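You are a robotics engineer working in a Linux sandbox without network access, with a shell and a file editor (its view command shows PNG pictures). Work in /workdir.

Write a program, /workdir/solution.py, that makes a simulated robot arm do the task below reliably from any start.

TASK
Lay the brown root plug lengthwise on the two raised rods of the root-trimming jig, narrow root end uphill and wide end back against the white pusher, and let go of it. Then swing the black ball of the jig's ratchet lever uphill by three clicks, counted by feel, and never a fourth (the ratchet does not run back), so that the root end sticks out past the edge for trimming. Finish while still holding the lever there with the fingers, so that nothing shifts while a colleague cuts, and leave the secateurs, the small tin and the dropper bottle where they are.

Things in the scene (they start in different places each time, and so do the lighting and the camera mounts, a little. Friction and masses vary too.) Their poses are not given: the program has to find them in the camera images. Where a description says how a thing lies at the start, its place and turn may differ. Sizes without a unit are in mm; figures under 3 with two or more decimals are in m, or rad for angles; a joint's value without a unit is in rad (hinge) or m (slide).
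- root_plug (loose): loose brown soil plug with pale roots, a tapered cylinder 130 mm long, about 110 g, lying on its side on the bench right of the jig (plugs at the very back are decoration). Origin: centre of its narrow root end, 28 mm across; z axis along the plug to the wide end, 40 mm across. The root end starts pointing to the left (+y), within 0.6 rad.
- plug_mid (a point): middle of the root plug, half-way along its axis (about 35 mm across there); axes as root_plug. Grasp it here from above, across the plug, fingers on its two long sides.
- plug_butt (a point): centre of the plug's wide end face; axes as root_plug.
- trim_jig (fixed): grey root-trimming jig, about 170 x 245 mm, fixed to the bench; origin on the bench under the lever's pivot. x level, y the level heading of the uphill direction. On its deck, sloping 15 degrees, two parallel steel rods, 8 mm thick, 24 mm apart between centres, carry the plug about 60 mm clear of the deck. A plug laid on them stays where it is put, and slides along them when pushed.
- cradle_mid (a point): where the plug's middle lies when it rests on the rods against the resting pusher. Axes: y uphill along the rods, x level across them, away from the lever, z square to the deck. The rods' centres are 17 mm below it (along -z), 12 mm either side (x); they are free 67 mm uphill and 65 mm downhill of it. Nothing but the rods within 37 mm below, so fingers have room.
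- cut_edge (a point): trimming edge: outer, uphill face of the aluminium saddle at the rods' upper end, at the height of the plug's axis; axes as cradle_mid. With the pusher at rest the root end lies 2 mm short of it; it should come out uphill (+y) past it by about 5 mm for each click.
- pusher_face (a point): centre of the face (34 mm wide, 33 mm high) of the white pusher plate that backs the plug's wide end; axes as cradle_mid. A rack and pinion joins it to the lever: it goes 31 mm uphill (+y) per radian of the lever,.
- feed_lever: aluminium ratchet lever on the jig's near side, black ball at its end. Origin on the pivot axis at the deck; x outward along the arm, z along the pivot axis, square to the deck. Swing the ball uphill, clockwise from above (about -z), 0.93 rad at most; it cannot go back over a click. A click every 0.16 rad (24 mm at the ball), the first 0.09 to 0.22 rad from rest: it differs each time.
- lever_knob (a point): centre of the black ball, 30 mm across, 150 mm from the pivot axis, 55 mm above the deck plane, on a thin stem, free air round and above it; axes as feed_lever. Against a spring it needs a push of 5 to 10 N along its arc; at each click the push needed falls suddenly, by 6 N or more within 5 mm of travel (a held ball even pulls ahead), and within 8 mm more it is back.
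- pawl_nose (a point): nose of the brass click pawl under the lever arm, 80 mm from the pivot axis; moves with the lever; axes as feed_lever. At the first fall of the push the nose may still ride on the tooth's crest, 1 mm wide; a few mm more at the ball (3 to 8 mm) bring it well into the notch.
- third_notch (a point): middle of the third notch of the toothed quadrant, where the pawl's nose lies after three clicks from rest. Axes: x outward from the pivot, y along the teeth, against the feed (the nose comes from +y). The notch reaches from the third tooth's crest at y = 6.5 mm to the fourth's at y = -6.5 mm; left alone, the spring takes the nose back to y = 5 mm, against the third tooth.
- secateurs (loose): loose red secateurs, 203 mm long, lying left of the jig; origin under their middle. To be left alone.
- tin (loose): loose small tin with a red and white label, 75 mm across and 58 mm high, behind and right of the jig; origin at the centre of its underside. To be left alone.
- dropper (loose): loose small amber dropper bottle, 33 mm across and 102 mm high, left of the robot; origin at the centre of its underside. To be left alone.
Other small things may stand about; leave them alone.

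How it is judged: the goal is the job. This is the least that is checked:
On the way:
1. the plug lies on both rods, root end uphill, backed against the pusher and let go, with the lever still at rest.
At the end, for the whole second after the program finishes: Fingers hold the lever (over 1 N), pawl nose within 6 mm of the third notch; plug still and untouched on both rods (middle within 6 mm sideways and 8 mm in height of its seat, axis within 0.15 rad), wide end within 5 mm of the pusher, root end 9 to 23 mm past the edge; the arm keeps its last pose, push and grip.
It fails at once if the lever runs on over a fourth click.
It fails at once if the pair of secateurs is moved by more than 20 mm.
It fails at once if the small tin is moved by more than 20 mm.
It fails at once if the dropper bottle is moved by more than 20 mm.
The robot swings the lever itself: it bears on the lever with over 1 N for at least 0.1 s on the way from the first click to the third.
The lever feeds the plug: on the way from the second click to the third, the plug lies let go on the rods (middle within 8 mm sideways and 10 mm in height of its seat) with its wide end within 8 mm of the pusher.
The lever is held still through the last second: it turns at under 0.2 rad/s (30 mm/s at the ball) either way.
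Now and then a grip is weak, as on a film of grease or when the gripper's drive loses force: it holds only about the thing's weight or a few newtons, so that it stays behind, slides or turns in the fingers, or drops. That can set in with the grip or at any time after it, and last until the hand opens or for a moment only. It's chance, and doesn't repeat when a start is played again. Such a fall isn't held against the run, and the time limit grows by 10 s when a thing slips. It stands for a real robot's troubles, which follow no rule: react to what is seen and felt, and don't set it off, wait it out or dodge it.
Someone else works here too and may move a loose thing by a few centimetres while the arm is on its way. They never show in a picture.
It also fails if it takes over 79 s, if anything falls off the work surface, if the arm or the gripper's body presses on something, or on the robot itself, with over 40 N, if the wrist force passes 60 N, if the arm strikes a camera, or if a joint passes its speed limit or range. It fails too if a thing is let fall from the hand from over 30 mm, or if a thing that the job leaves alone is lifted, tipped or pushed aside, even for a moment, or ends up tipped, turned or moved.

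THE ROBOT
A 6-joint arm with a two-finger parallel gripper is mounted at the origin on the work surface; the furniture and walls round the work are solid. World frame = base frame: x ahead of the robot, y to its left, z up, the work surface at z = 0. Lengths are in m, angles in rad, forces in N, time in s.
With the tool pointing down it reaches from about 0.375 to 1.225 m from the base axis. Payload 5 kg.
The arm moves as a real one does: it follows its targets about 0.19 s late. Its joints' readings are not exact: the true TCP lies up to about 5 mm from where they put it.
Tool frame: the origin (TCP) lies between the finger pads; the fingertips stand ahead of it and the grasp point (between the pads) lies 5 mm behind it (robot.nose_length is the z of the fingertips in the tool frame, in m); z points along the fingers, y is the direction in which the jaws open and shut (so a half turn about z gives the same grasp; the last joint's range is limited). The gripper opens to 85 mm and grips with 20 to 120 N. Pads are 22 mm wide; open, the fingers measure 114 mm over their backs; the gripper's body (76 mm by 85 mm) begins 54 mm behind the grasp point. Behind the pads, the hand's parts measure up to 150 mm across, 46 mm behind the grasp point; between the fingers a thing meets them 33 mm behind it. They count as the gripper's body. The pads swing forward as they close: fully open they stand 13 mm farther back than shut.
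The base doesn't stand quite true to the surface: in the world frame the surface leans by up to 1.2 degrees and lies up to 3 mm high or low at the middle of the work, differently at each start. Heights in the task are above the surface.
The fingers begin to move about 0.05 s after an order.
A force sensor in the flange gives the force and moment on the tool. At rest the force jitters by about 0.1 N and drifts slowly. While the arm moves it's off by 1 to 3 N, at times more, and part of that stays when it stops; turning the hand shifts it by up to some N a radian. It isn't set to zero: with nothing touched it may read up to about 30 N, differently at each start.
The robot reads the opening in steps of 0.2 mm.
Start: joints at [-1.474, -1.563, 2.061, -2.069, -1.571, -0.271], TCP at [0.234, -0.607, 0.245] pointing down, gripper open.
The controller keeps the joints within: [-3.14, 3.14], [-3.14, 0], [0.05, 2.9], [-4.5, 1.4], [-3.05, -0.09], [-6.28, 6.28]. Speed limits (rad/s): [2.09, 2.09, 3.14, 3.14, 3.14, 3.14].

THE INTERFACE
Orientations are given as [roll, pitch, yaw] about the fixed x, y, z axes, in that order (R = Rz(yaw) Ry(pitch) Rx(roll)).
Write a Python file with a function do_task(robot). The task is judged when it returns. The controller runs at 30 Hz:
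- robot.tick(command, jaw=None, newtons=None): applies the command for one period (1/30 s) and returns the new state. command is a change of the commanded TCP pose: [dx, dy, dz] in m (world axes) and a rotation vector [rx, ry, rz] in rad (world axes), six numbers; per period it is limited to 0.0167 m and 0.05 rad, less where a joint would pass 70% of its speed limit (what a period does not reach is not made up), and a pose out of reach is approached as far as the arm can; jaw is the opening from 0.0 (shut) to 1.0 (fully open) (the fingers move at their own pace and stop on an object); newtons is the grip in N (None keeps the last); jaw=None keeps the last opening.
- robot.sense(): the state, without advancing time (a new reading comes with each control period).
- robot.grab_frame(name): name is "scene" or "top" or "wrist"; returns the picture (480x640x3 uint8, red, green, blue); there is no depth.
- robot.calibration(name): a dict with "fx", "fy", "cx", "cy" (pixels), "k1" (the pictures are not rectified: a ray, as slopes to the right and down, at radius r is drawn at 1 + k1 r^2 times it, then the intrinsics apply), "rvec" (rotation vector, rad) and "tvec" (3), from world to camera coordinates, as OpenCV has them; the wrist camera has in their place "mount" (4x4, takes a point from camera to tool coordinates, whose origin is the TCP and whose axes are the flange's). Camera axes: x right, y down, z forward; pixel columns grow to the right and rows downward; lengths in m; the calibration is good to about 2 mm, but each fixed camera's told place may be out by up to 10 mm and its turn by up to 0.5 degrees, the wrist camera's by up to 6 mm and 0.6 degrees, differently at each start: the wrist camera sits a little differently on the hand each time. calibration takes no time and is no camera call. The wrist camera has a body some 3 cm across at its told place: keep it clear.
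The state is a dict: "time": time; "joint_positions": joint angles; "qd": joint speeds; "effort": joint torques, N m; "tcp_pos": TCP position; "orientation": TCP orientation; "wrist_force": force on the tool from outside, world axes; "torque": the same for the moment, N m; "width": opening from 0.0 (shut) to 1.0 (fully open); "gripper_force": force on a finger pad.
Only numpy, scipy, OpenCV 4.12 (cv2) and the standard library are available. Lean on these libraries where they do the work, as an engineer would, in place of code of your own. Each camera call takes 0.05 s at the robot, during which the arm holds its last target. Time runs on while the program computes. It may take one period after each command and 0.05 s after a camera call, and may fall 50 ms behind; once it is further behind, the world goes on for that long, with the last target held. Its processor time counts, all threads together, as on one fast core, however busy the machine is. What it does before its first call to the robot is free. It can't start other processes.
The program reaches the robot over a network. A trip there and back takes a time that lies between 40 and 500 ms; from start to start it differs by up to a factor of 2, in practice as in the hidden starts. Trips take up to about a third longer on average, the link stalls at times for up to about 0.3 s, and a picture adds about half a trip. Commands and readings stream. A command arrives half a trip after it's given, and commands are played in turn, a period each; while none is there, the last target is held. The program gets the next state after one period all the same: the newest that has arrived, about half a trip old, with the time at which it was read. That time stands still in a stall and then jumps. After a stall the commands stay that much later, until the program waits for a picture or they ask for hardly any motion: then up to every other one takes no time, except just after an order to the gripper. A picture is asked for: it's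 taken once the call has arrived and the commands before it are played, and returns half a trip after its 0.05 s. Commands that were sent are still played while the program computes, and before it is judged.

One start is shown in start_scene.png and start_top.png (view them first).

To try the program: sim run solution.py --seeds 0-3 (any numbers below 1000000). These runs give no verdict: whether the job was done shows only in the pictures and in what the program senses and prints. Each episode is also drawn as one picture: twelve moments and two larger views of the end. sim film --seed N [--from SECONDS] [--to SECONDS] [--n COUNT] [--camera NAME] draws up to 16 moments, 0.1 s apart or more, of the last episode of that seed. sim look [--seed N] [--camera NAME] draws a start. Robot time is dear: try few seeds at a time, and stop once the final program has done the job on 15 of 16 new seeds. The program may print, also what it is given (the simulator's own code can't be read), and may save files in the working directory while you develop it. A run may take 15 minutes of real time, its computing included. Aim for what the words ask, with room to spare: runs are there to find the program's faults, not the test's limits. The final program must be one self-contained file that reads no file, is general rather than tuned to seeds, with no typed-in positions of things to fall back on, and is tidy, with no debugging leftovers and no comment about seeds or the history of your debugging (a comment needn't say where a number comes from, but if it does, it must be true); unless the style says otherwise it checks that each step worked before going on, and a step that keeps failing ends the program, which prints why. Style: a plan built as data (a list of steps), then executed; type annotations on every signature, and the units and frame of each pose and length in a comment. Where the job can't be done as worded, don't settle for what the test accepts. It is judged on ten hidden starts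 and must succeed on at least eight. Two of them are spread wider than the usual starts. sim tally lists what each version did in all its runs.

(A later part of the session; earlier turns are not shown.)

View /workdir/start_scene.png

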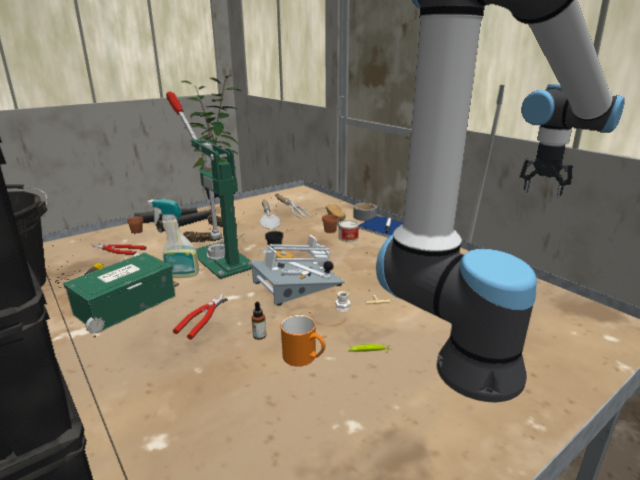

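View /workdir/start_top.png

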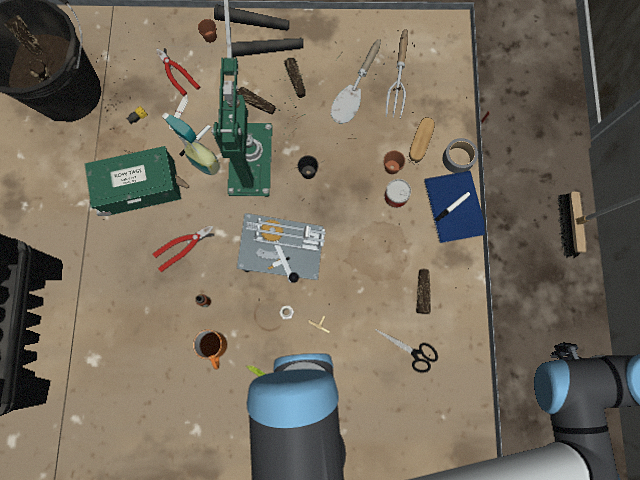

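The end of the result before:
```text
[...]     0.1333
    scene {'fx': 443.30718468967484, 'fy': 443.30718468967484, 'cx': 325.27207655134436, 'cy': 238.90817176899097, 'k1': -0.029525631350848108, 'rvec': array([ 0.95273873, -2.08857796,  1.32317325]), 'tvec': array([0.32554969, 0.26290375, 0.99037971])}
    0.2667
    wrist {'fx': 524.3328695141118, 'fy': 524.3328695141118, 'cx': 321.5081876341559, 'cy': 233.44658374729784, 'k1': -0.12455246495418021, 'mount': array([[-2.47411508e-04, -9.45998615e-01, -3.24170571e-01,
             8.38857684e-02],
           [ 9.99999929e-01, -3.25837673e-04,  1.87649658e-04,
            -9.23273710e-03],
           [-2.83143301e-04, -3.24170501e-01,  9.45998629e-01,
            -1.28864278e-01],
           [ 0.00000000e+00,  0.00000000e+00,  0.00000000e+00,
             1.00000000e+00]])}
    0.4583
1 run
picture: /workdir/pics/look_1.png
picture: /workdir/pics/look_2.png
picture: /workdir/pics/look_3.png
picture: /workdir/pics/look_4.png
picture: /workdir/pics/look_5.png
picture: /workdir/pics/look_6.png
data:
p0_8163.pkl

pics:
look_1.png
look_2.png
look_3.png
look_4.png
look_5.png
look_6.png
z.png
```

```bash
cd /workdir; python3 -c "
import cv2,numpy as np,pickle
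im=[cv2.imread('pics/look_%d.png'%i) for i in range(1,7)];print(im[0].shape)
cv2.imwrite('pics/z.png',np.vstack([np.hstack(im[:3]),np.hstack(im[3:])]))
d=pickle.load(open('data/p0_8163.pkl','rb'))
cv2.imwrite('pics/z2.png',np.hstack([d[n][0][...,::-1] for n in ['top','scene','wrist']]))
for n in ['top','scene']:
  c=d[n][1];R=cv2.Rodrigues(c['rvec'])[0];print(R,-R.T@c['tvec'])
"
```

View /workdir/pics/z.png

View /workdir/pics/z2.png

```text
(480, 640, 3)
[[-0.00664905 -0.99992485 -0.01030008]
 [-0.97683297  0.0086981  -0.2138263 ]
 [ 0.21389982  0.00863971 -0.97681739]] [ 0.28341816 -0.00882695  1.46647897]
[[-0.63816662 -0.76912544 -0.03448804]
 [-0.29737752  0.28756707 -0.91042396]
 [ 0.71014785 -0.57074622 -0.41223632]] [-0.41737941  0.74004156  0.65885194]
```

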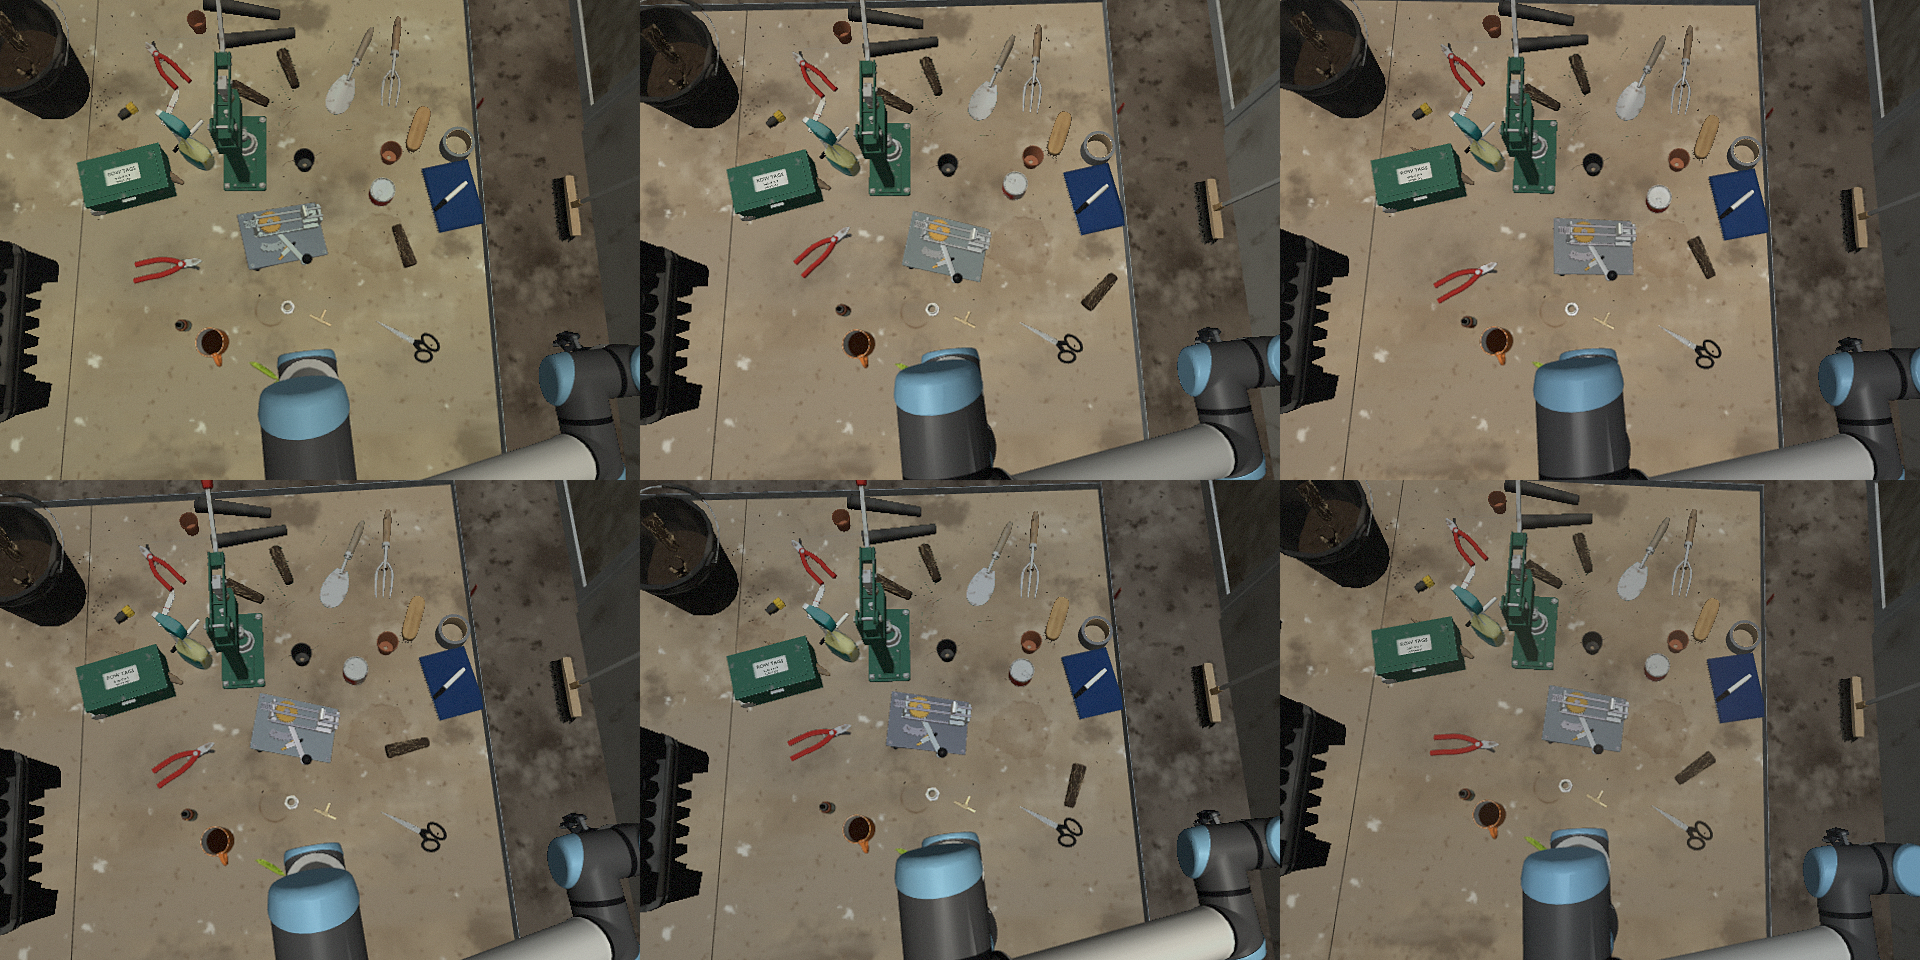

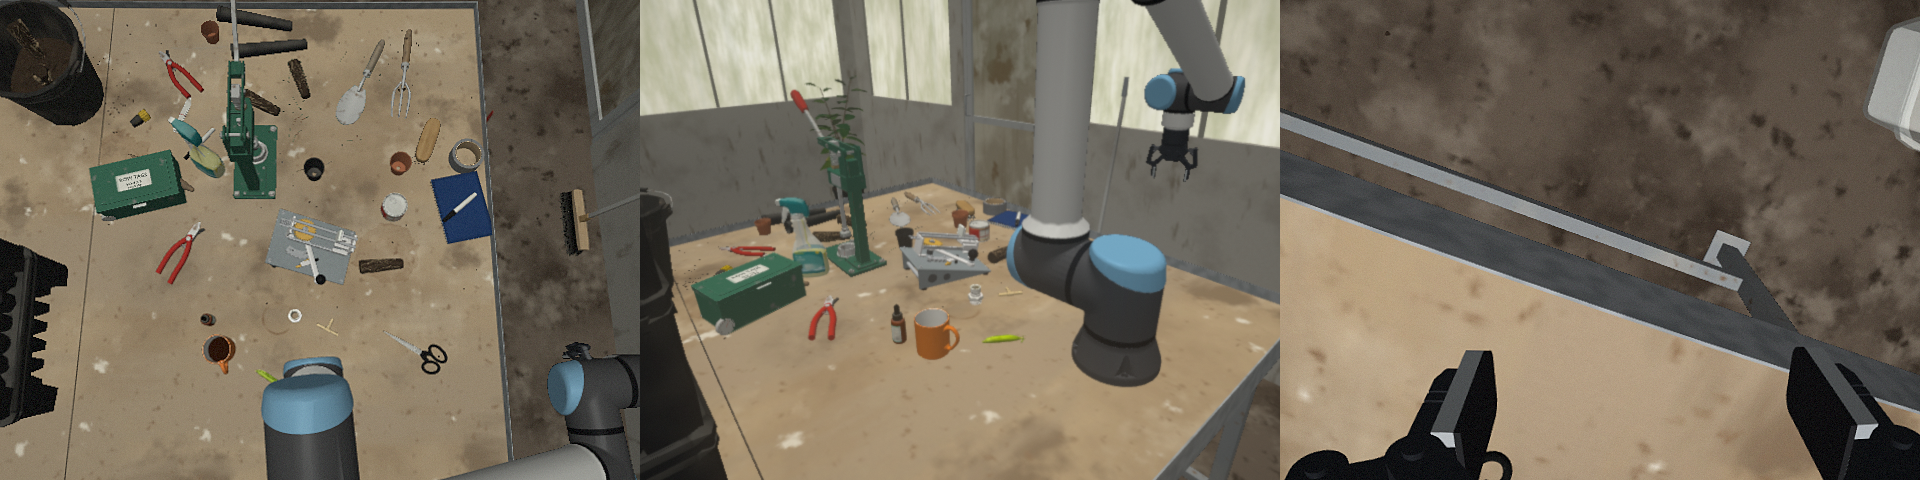

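```bash
cd /workdir; cat > probe1.py <<'E'
import numpy as np, cv2, pickle, time
from scipy.spatial.transform import Rotation as Rot
def ray(c,uv):
    K=np.array([[c['fx'],0,c['cx']],[0,c['fy'],c['cy']],[0,0,1]])
    p=cv2.undistortPoints(np.array([[uv]],float),K,np.array([c['k1'],0,0,0]))[0,0]
    R=cv2.Rodrigues(c['rvec'])[0]
    return -R.T@c['tvec'],R.T@np.r_[p,1]
def at(c,uv,z):
    o,d=ray(c,uv); return o+d*(z-o[2])/d[2]
def do_task(robot):
    s=robot.sense()
    P=s['tcp_pos'].copy(); R=Rot.from_euler('xyz',s['orientation'])
    log=[];out=[]
    def go(p,r,jaw=None):
        nonlocal P,R
        dr=(r*R.inv()).as_rotvec(); dp=p-P
        n=int(max(np.linalg.norm(dp)/0.4,np.linalg.norm(dr)/1.2)*1.5*30)+8
        u=np.linspace(0,1,n+1);u=np.diff(u*u*(3-2*u))
        for k in u: log.append(robot.tick(np.r_[dp*k,dr*k],jaw))
        for k in range(22): log.append(robot.tick(np.zeros(6)))
        P,R=p,r
    def snap(n='wrist'):
        im=robot.grab_frame(n); s=robot.tick(np.zeros(6)); out.append((n,im,robot.calibration(n),s)); print(n,s['time'],s['tcp_pos']-P,s['width'],s['wrist_force'].round(2))
    snap('top');snap('scene');snap()
    c=robot.calibration('top')
    J=at(c,(310,245),0.08); G=at(c,(381,265),0.02); print(J,G)
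    def down(y): return Rot.from_euler('xyz',[np.pi,0,y])
    def view(T,y,h,jaw=None,tilt=0):
        r=down(y)*Rot.from_euler('y',tilt); M=robot.calibration('wrist')['mount']
        ax=r.apply(M[:3,:3]@np.array([0,-0.1,1])); cam=T-ax/np.linalg.norm(ax)*h
        go(cam-r.apply(M[:3,3]),r,jaw); snap()
    view(G,-1.57,0.33)
    view(J,-1.57,0.33)
    view(J,-1.57,0.28,0.45)
    view(J,-3.1,0.30,0.0)
    view(J,-1.57,0.36,1.0,-0.3)
    view(J,0,0.30,1.0)
    view(J,1.57,0.30)
    view(G,1.57,0.30)
    view(G,1.57,0.23)
    pickle.dump((out,log),open('data/p1.pkl','wb'))
E
sim run probe1.py --seeds 0; python3 -c "
import cv2,numpy as np,pickle
o,l=pickle.load(open('data/p1.pkl','rb'))
im=[x[1][...,::-1] for x in o[3:]]
cv2.imwrite('pics/z.png',np.vstack([np.hstack(im[:3]),np.hstack(im[3:6]),np.hstack(im[6:9])]))"
```

View /workdir/pics/z.png

```text
seed 0: ran (24.62 s)
  peaks (forces smoothed over 0.04 s; joint_speed as a share of its limit): {'wrist_N': 1.16, 'joint_speed': 0.39}
  printed:
    top 0.1667 [ 8.32218900e-08 -1.55576530e-06  1.19363591e-06] 1.0004683840749415 [  4.18   7.2  -12.  ]
    scene 0.4083 [ 8.84996567e-07 -9.48811764e-07 -1.47463202e-08] 1.0004683840749415 [  3.86   7.03 -11.98]
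    wrist 0.6083 [ 8.79456563e-07 -1.51072441e-06 -1.16185071e-07] 1.0004683840749415 [  4.18   7.21 -11.86]
    [0.58958761 0.03281116 0.08      ] [ 0.53962089 -0.17787927  0.02      ]
    wrist 3.775 [-1.66371065e-06 -4.20776134e-06  7.23885612e-07] 1.0004683840749415 [  6.69   5.93 -12.26]
    wrist 5.8083 [ 1.05299680e-06 -7.10123643e-06 -1.55406012e-07] 1.0004683840749415 [  7.45   6.02 -12.7 ]
    wrist 7.175 [ 9.66835402e-07 -2.58485956e-06  5.94599764e-06] 0.4496487119437939 [  6.83   6.75 -12.53]
    wrist 10.2833 [ 1.28260955e-06 -7.93057622e-07  1.35329778e-06] 0.0 [ 11.01  -8.64 -12.08]
    wrist 13.425 [ 1.81765930e-06 -8.83577641e-07  6.43812876e-07] 1.0004683840749415 [ 7.82  5.85 -9.51]
    wrist 16.6417 [ 2.21541132e-06 -3.15652848e-08  1.30882669e-06] 1.0004683840749415 [ -7.39   2.97 -12.01]
    wrist 19.775 [1.84223104e-06 6.94908426e-09 3.26720577e-06] 1.0004683840749415 [ -3.97 -11.47 -12.47]
    wrist 21.8083 [2.35131741e-06 5.35459602e-06 1.56928393e-06] 1.0004683840749415 [ -3.59 -11.03 -12.49]
    wrist 23.2333 [-1.38997697e-06  6.67296118e-06  2.34629615e-05] 1.0004683840749415 [ -3.76 -12.18 -11.64]
seed 0 drawn, picture: /workdir/pics/film_2_0.png
1 run
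```

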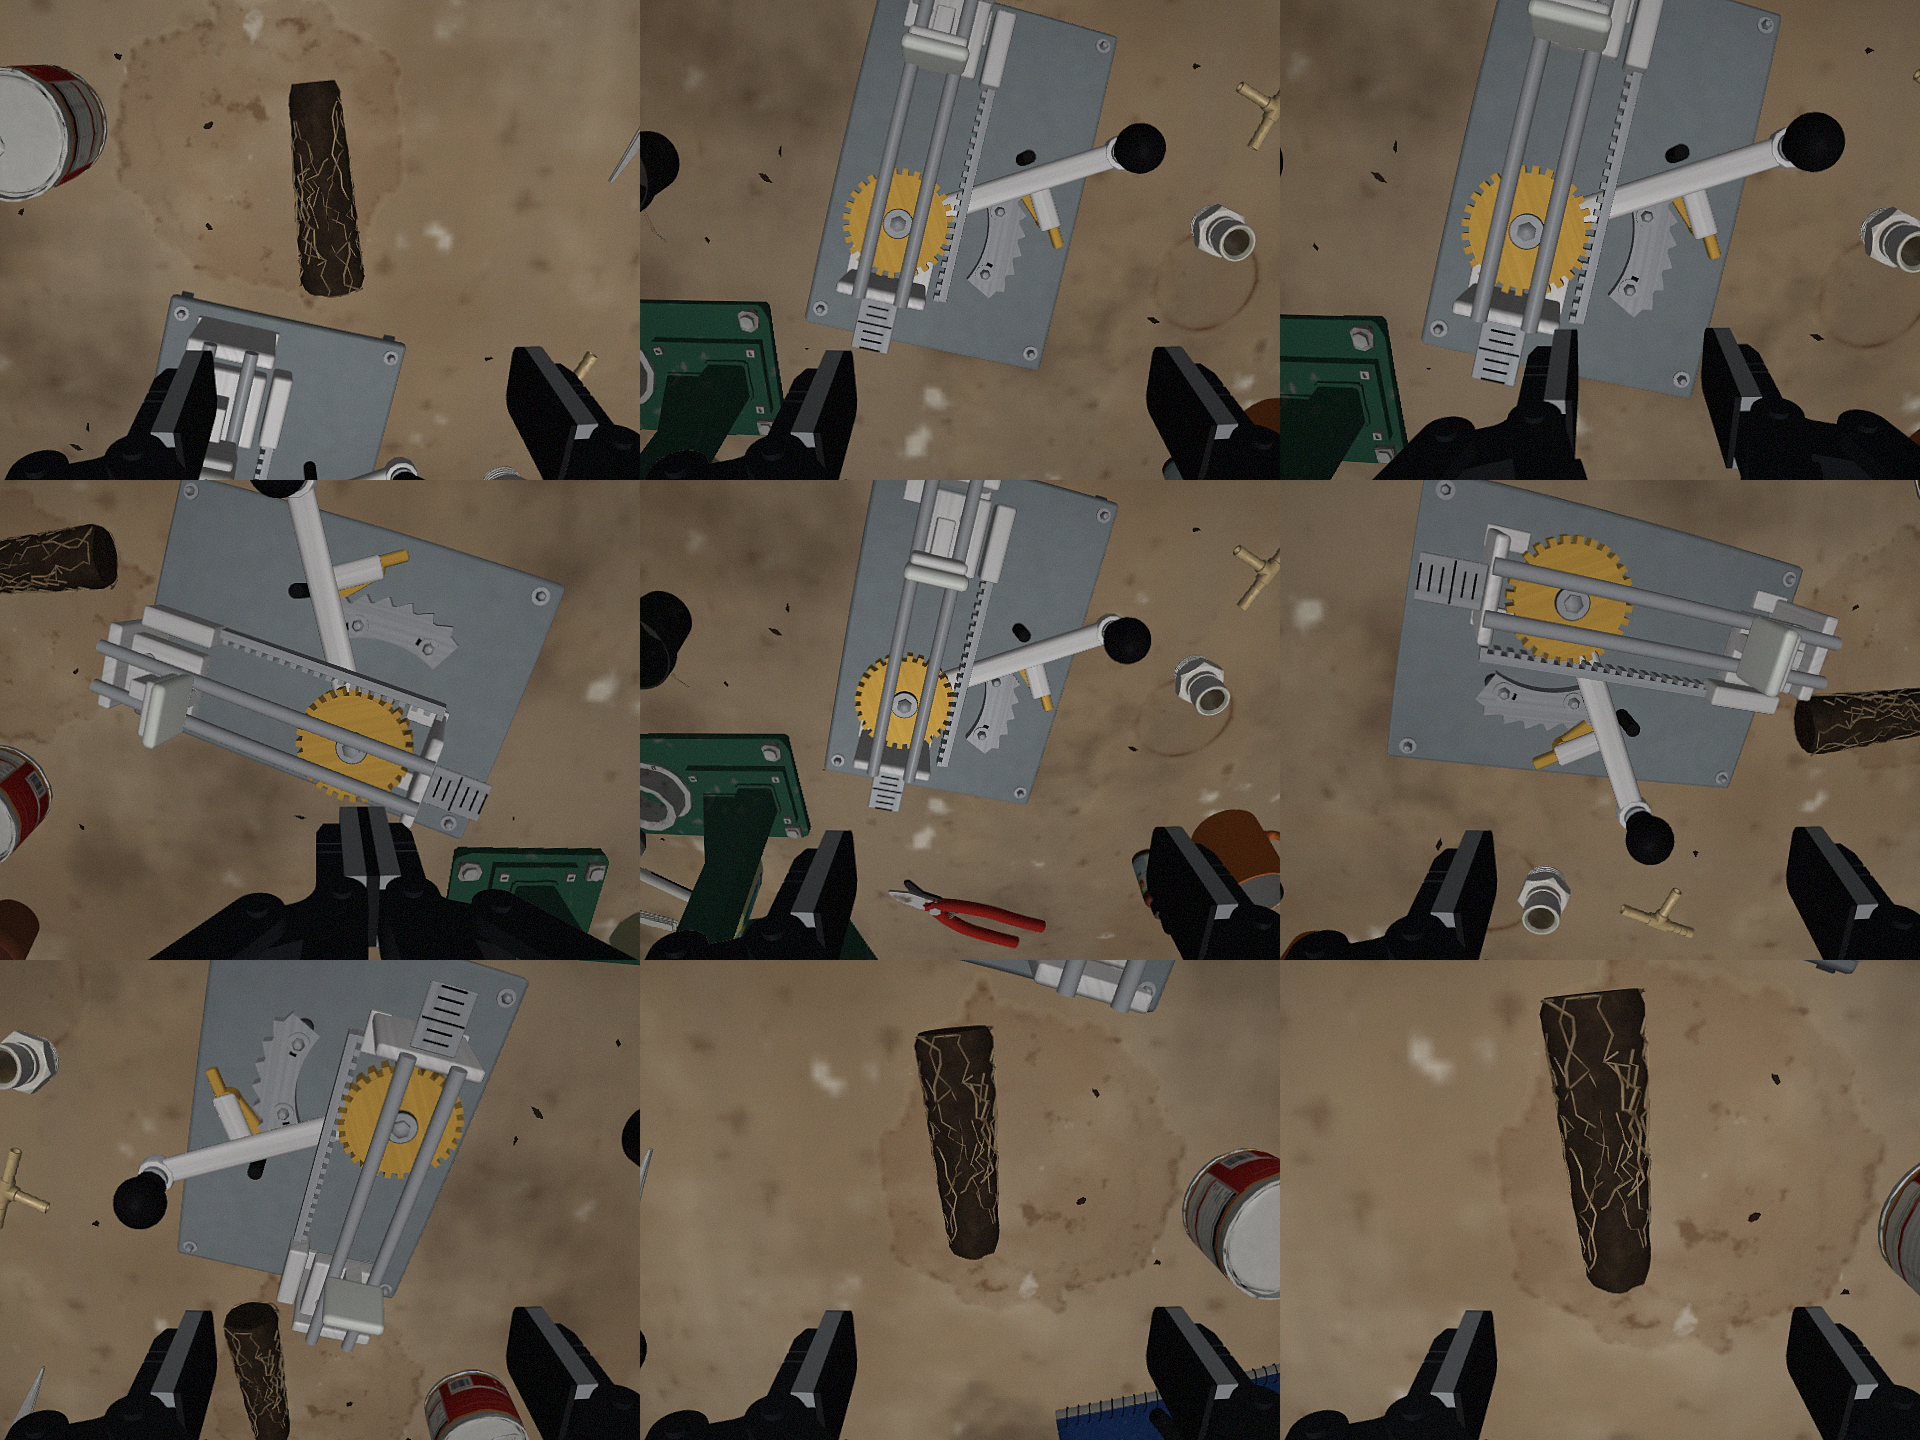

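```bash
cd /workdir; python3 -c "
import cv2,numpy as np,pickle
o,l=pickle.load(open('data/p1.pkl','rb'))
for i in [4,6,7,8,9]:
  cv2.imwrite('pics/v%d.png'%i,cv2.resize(o[i][1][...,::-1],None,fx=2.5,fy=2.5,interpolation=cv2.INTER_CUBIC))"
```

View /workdir/pics/v4.png

View /workdir/pics/v6.png

View /workdir/pics/v8.png

View /workdir/pics/v9.png

View /workdir/pics/v7.png

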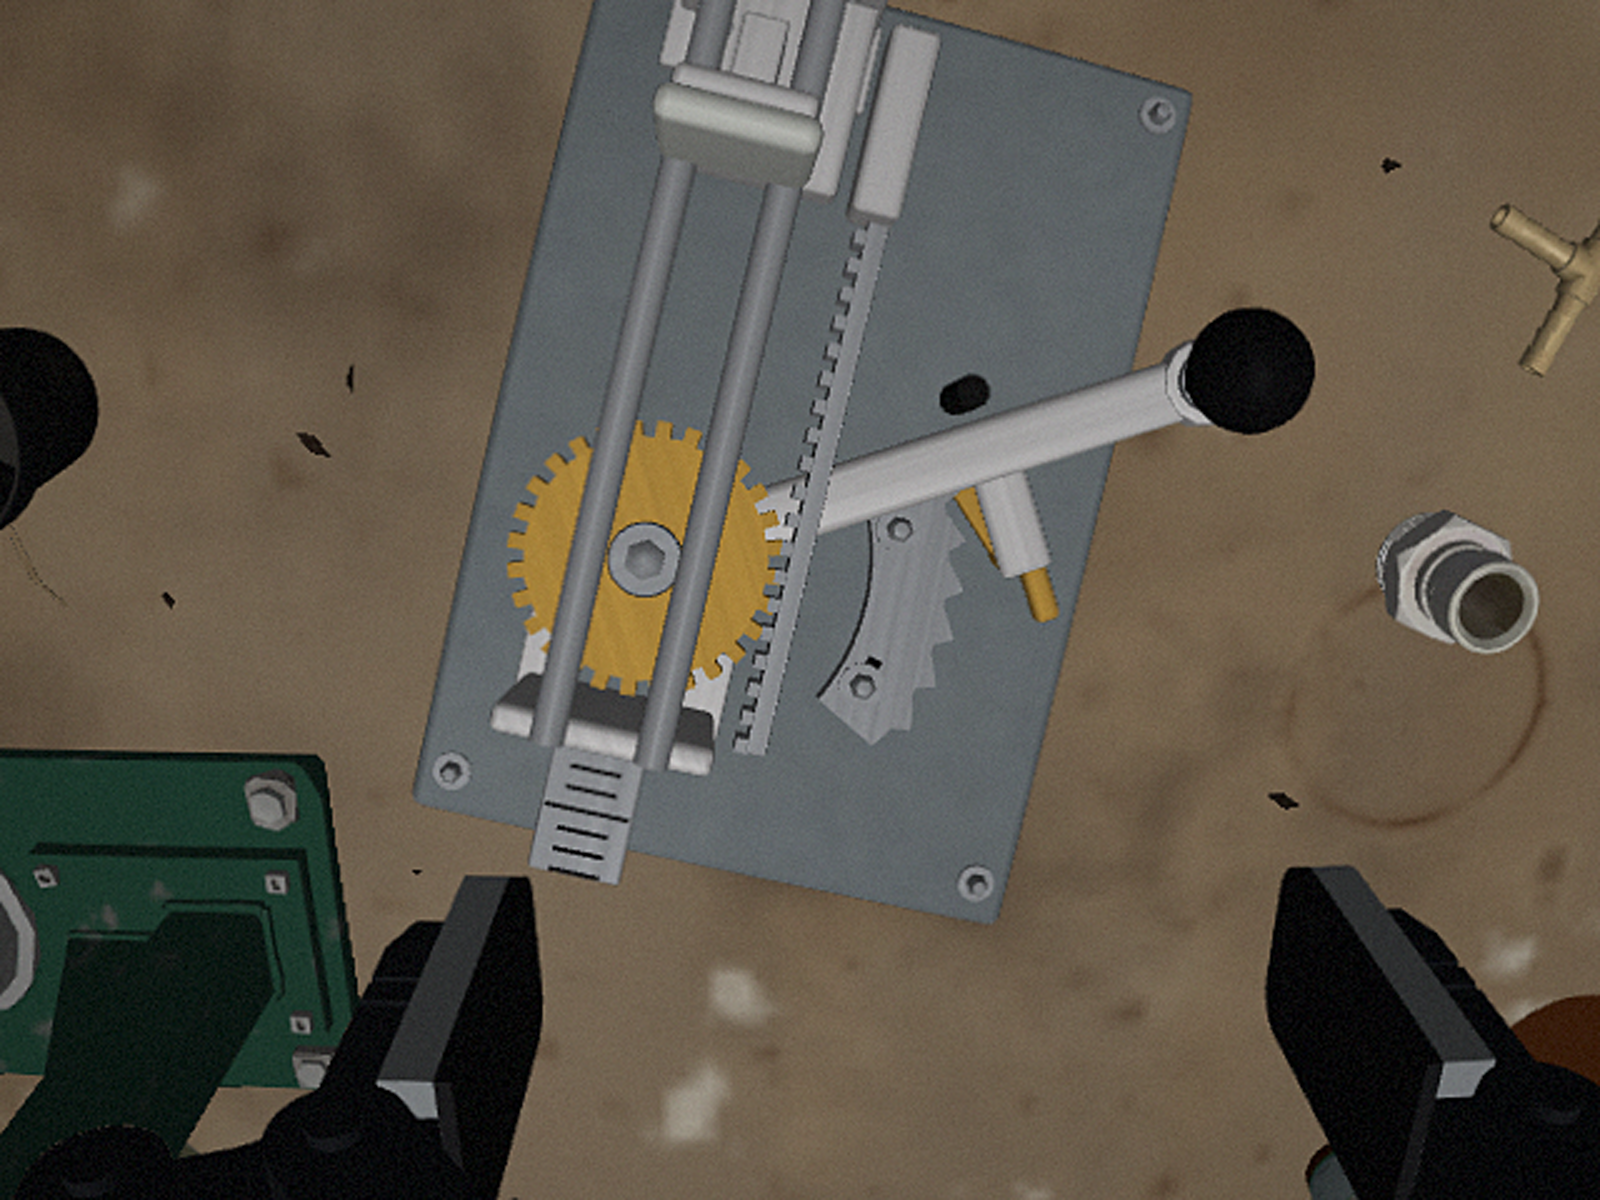

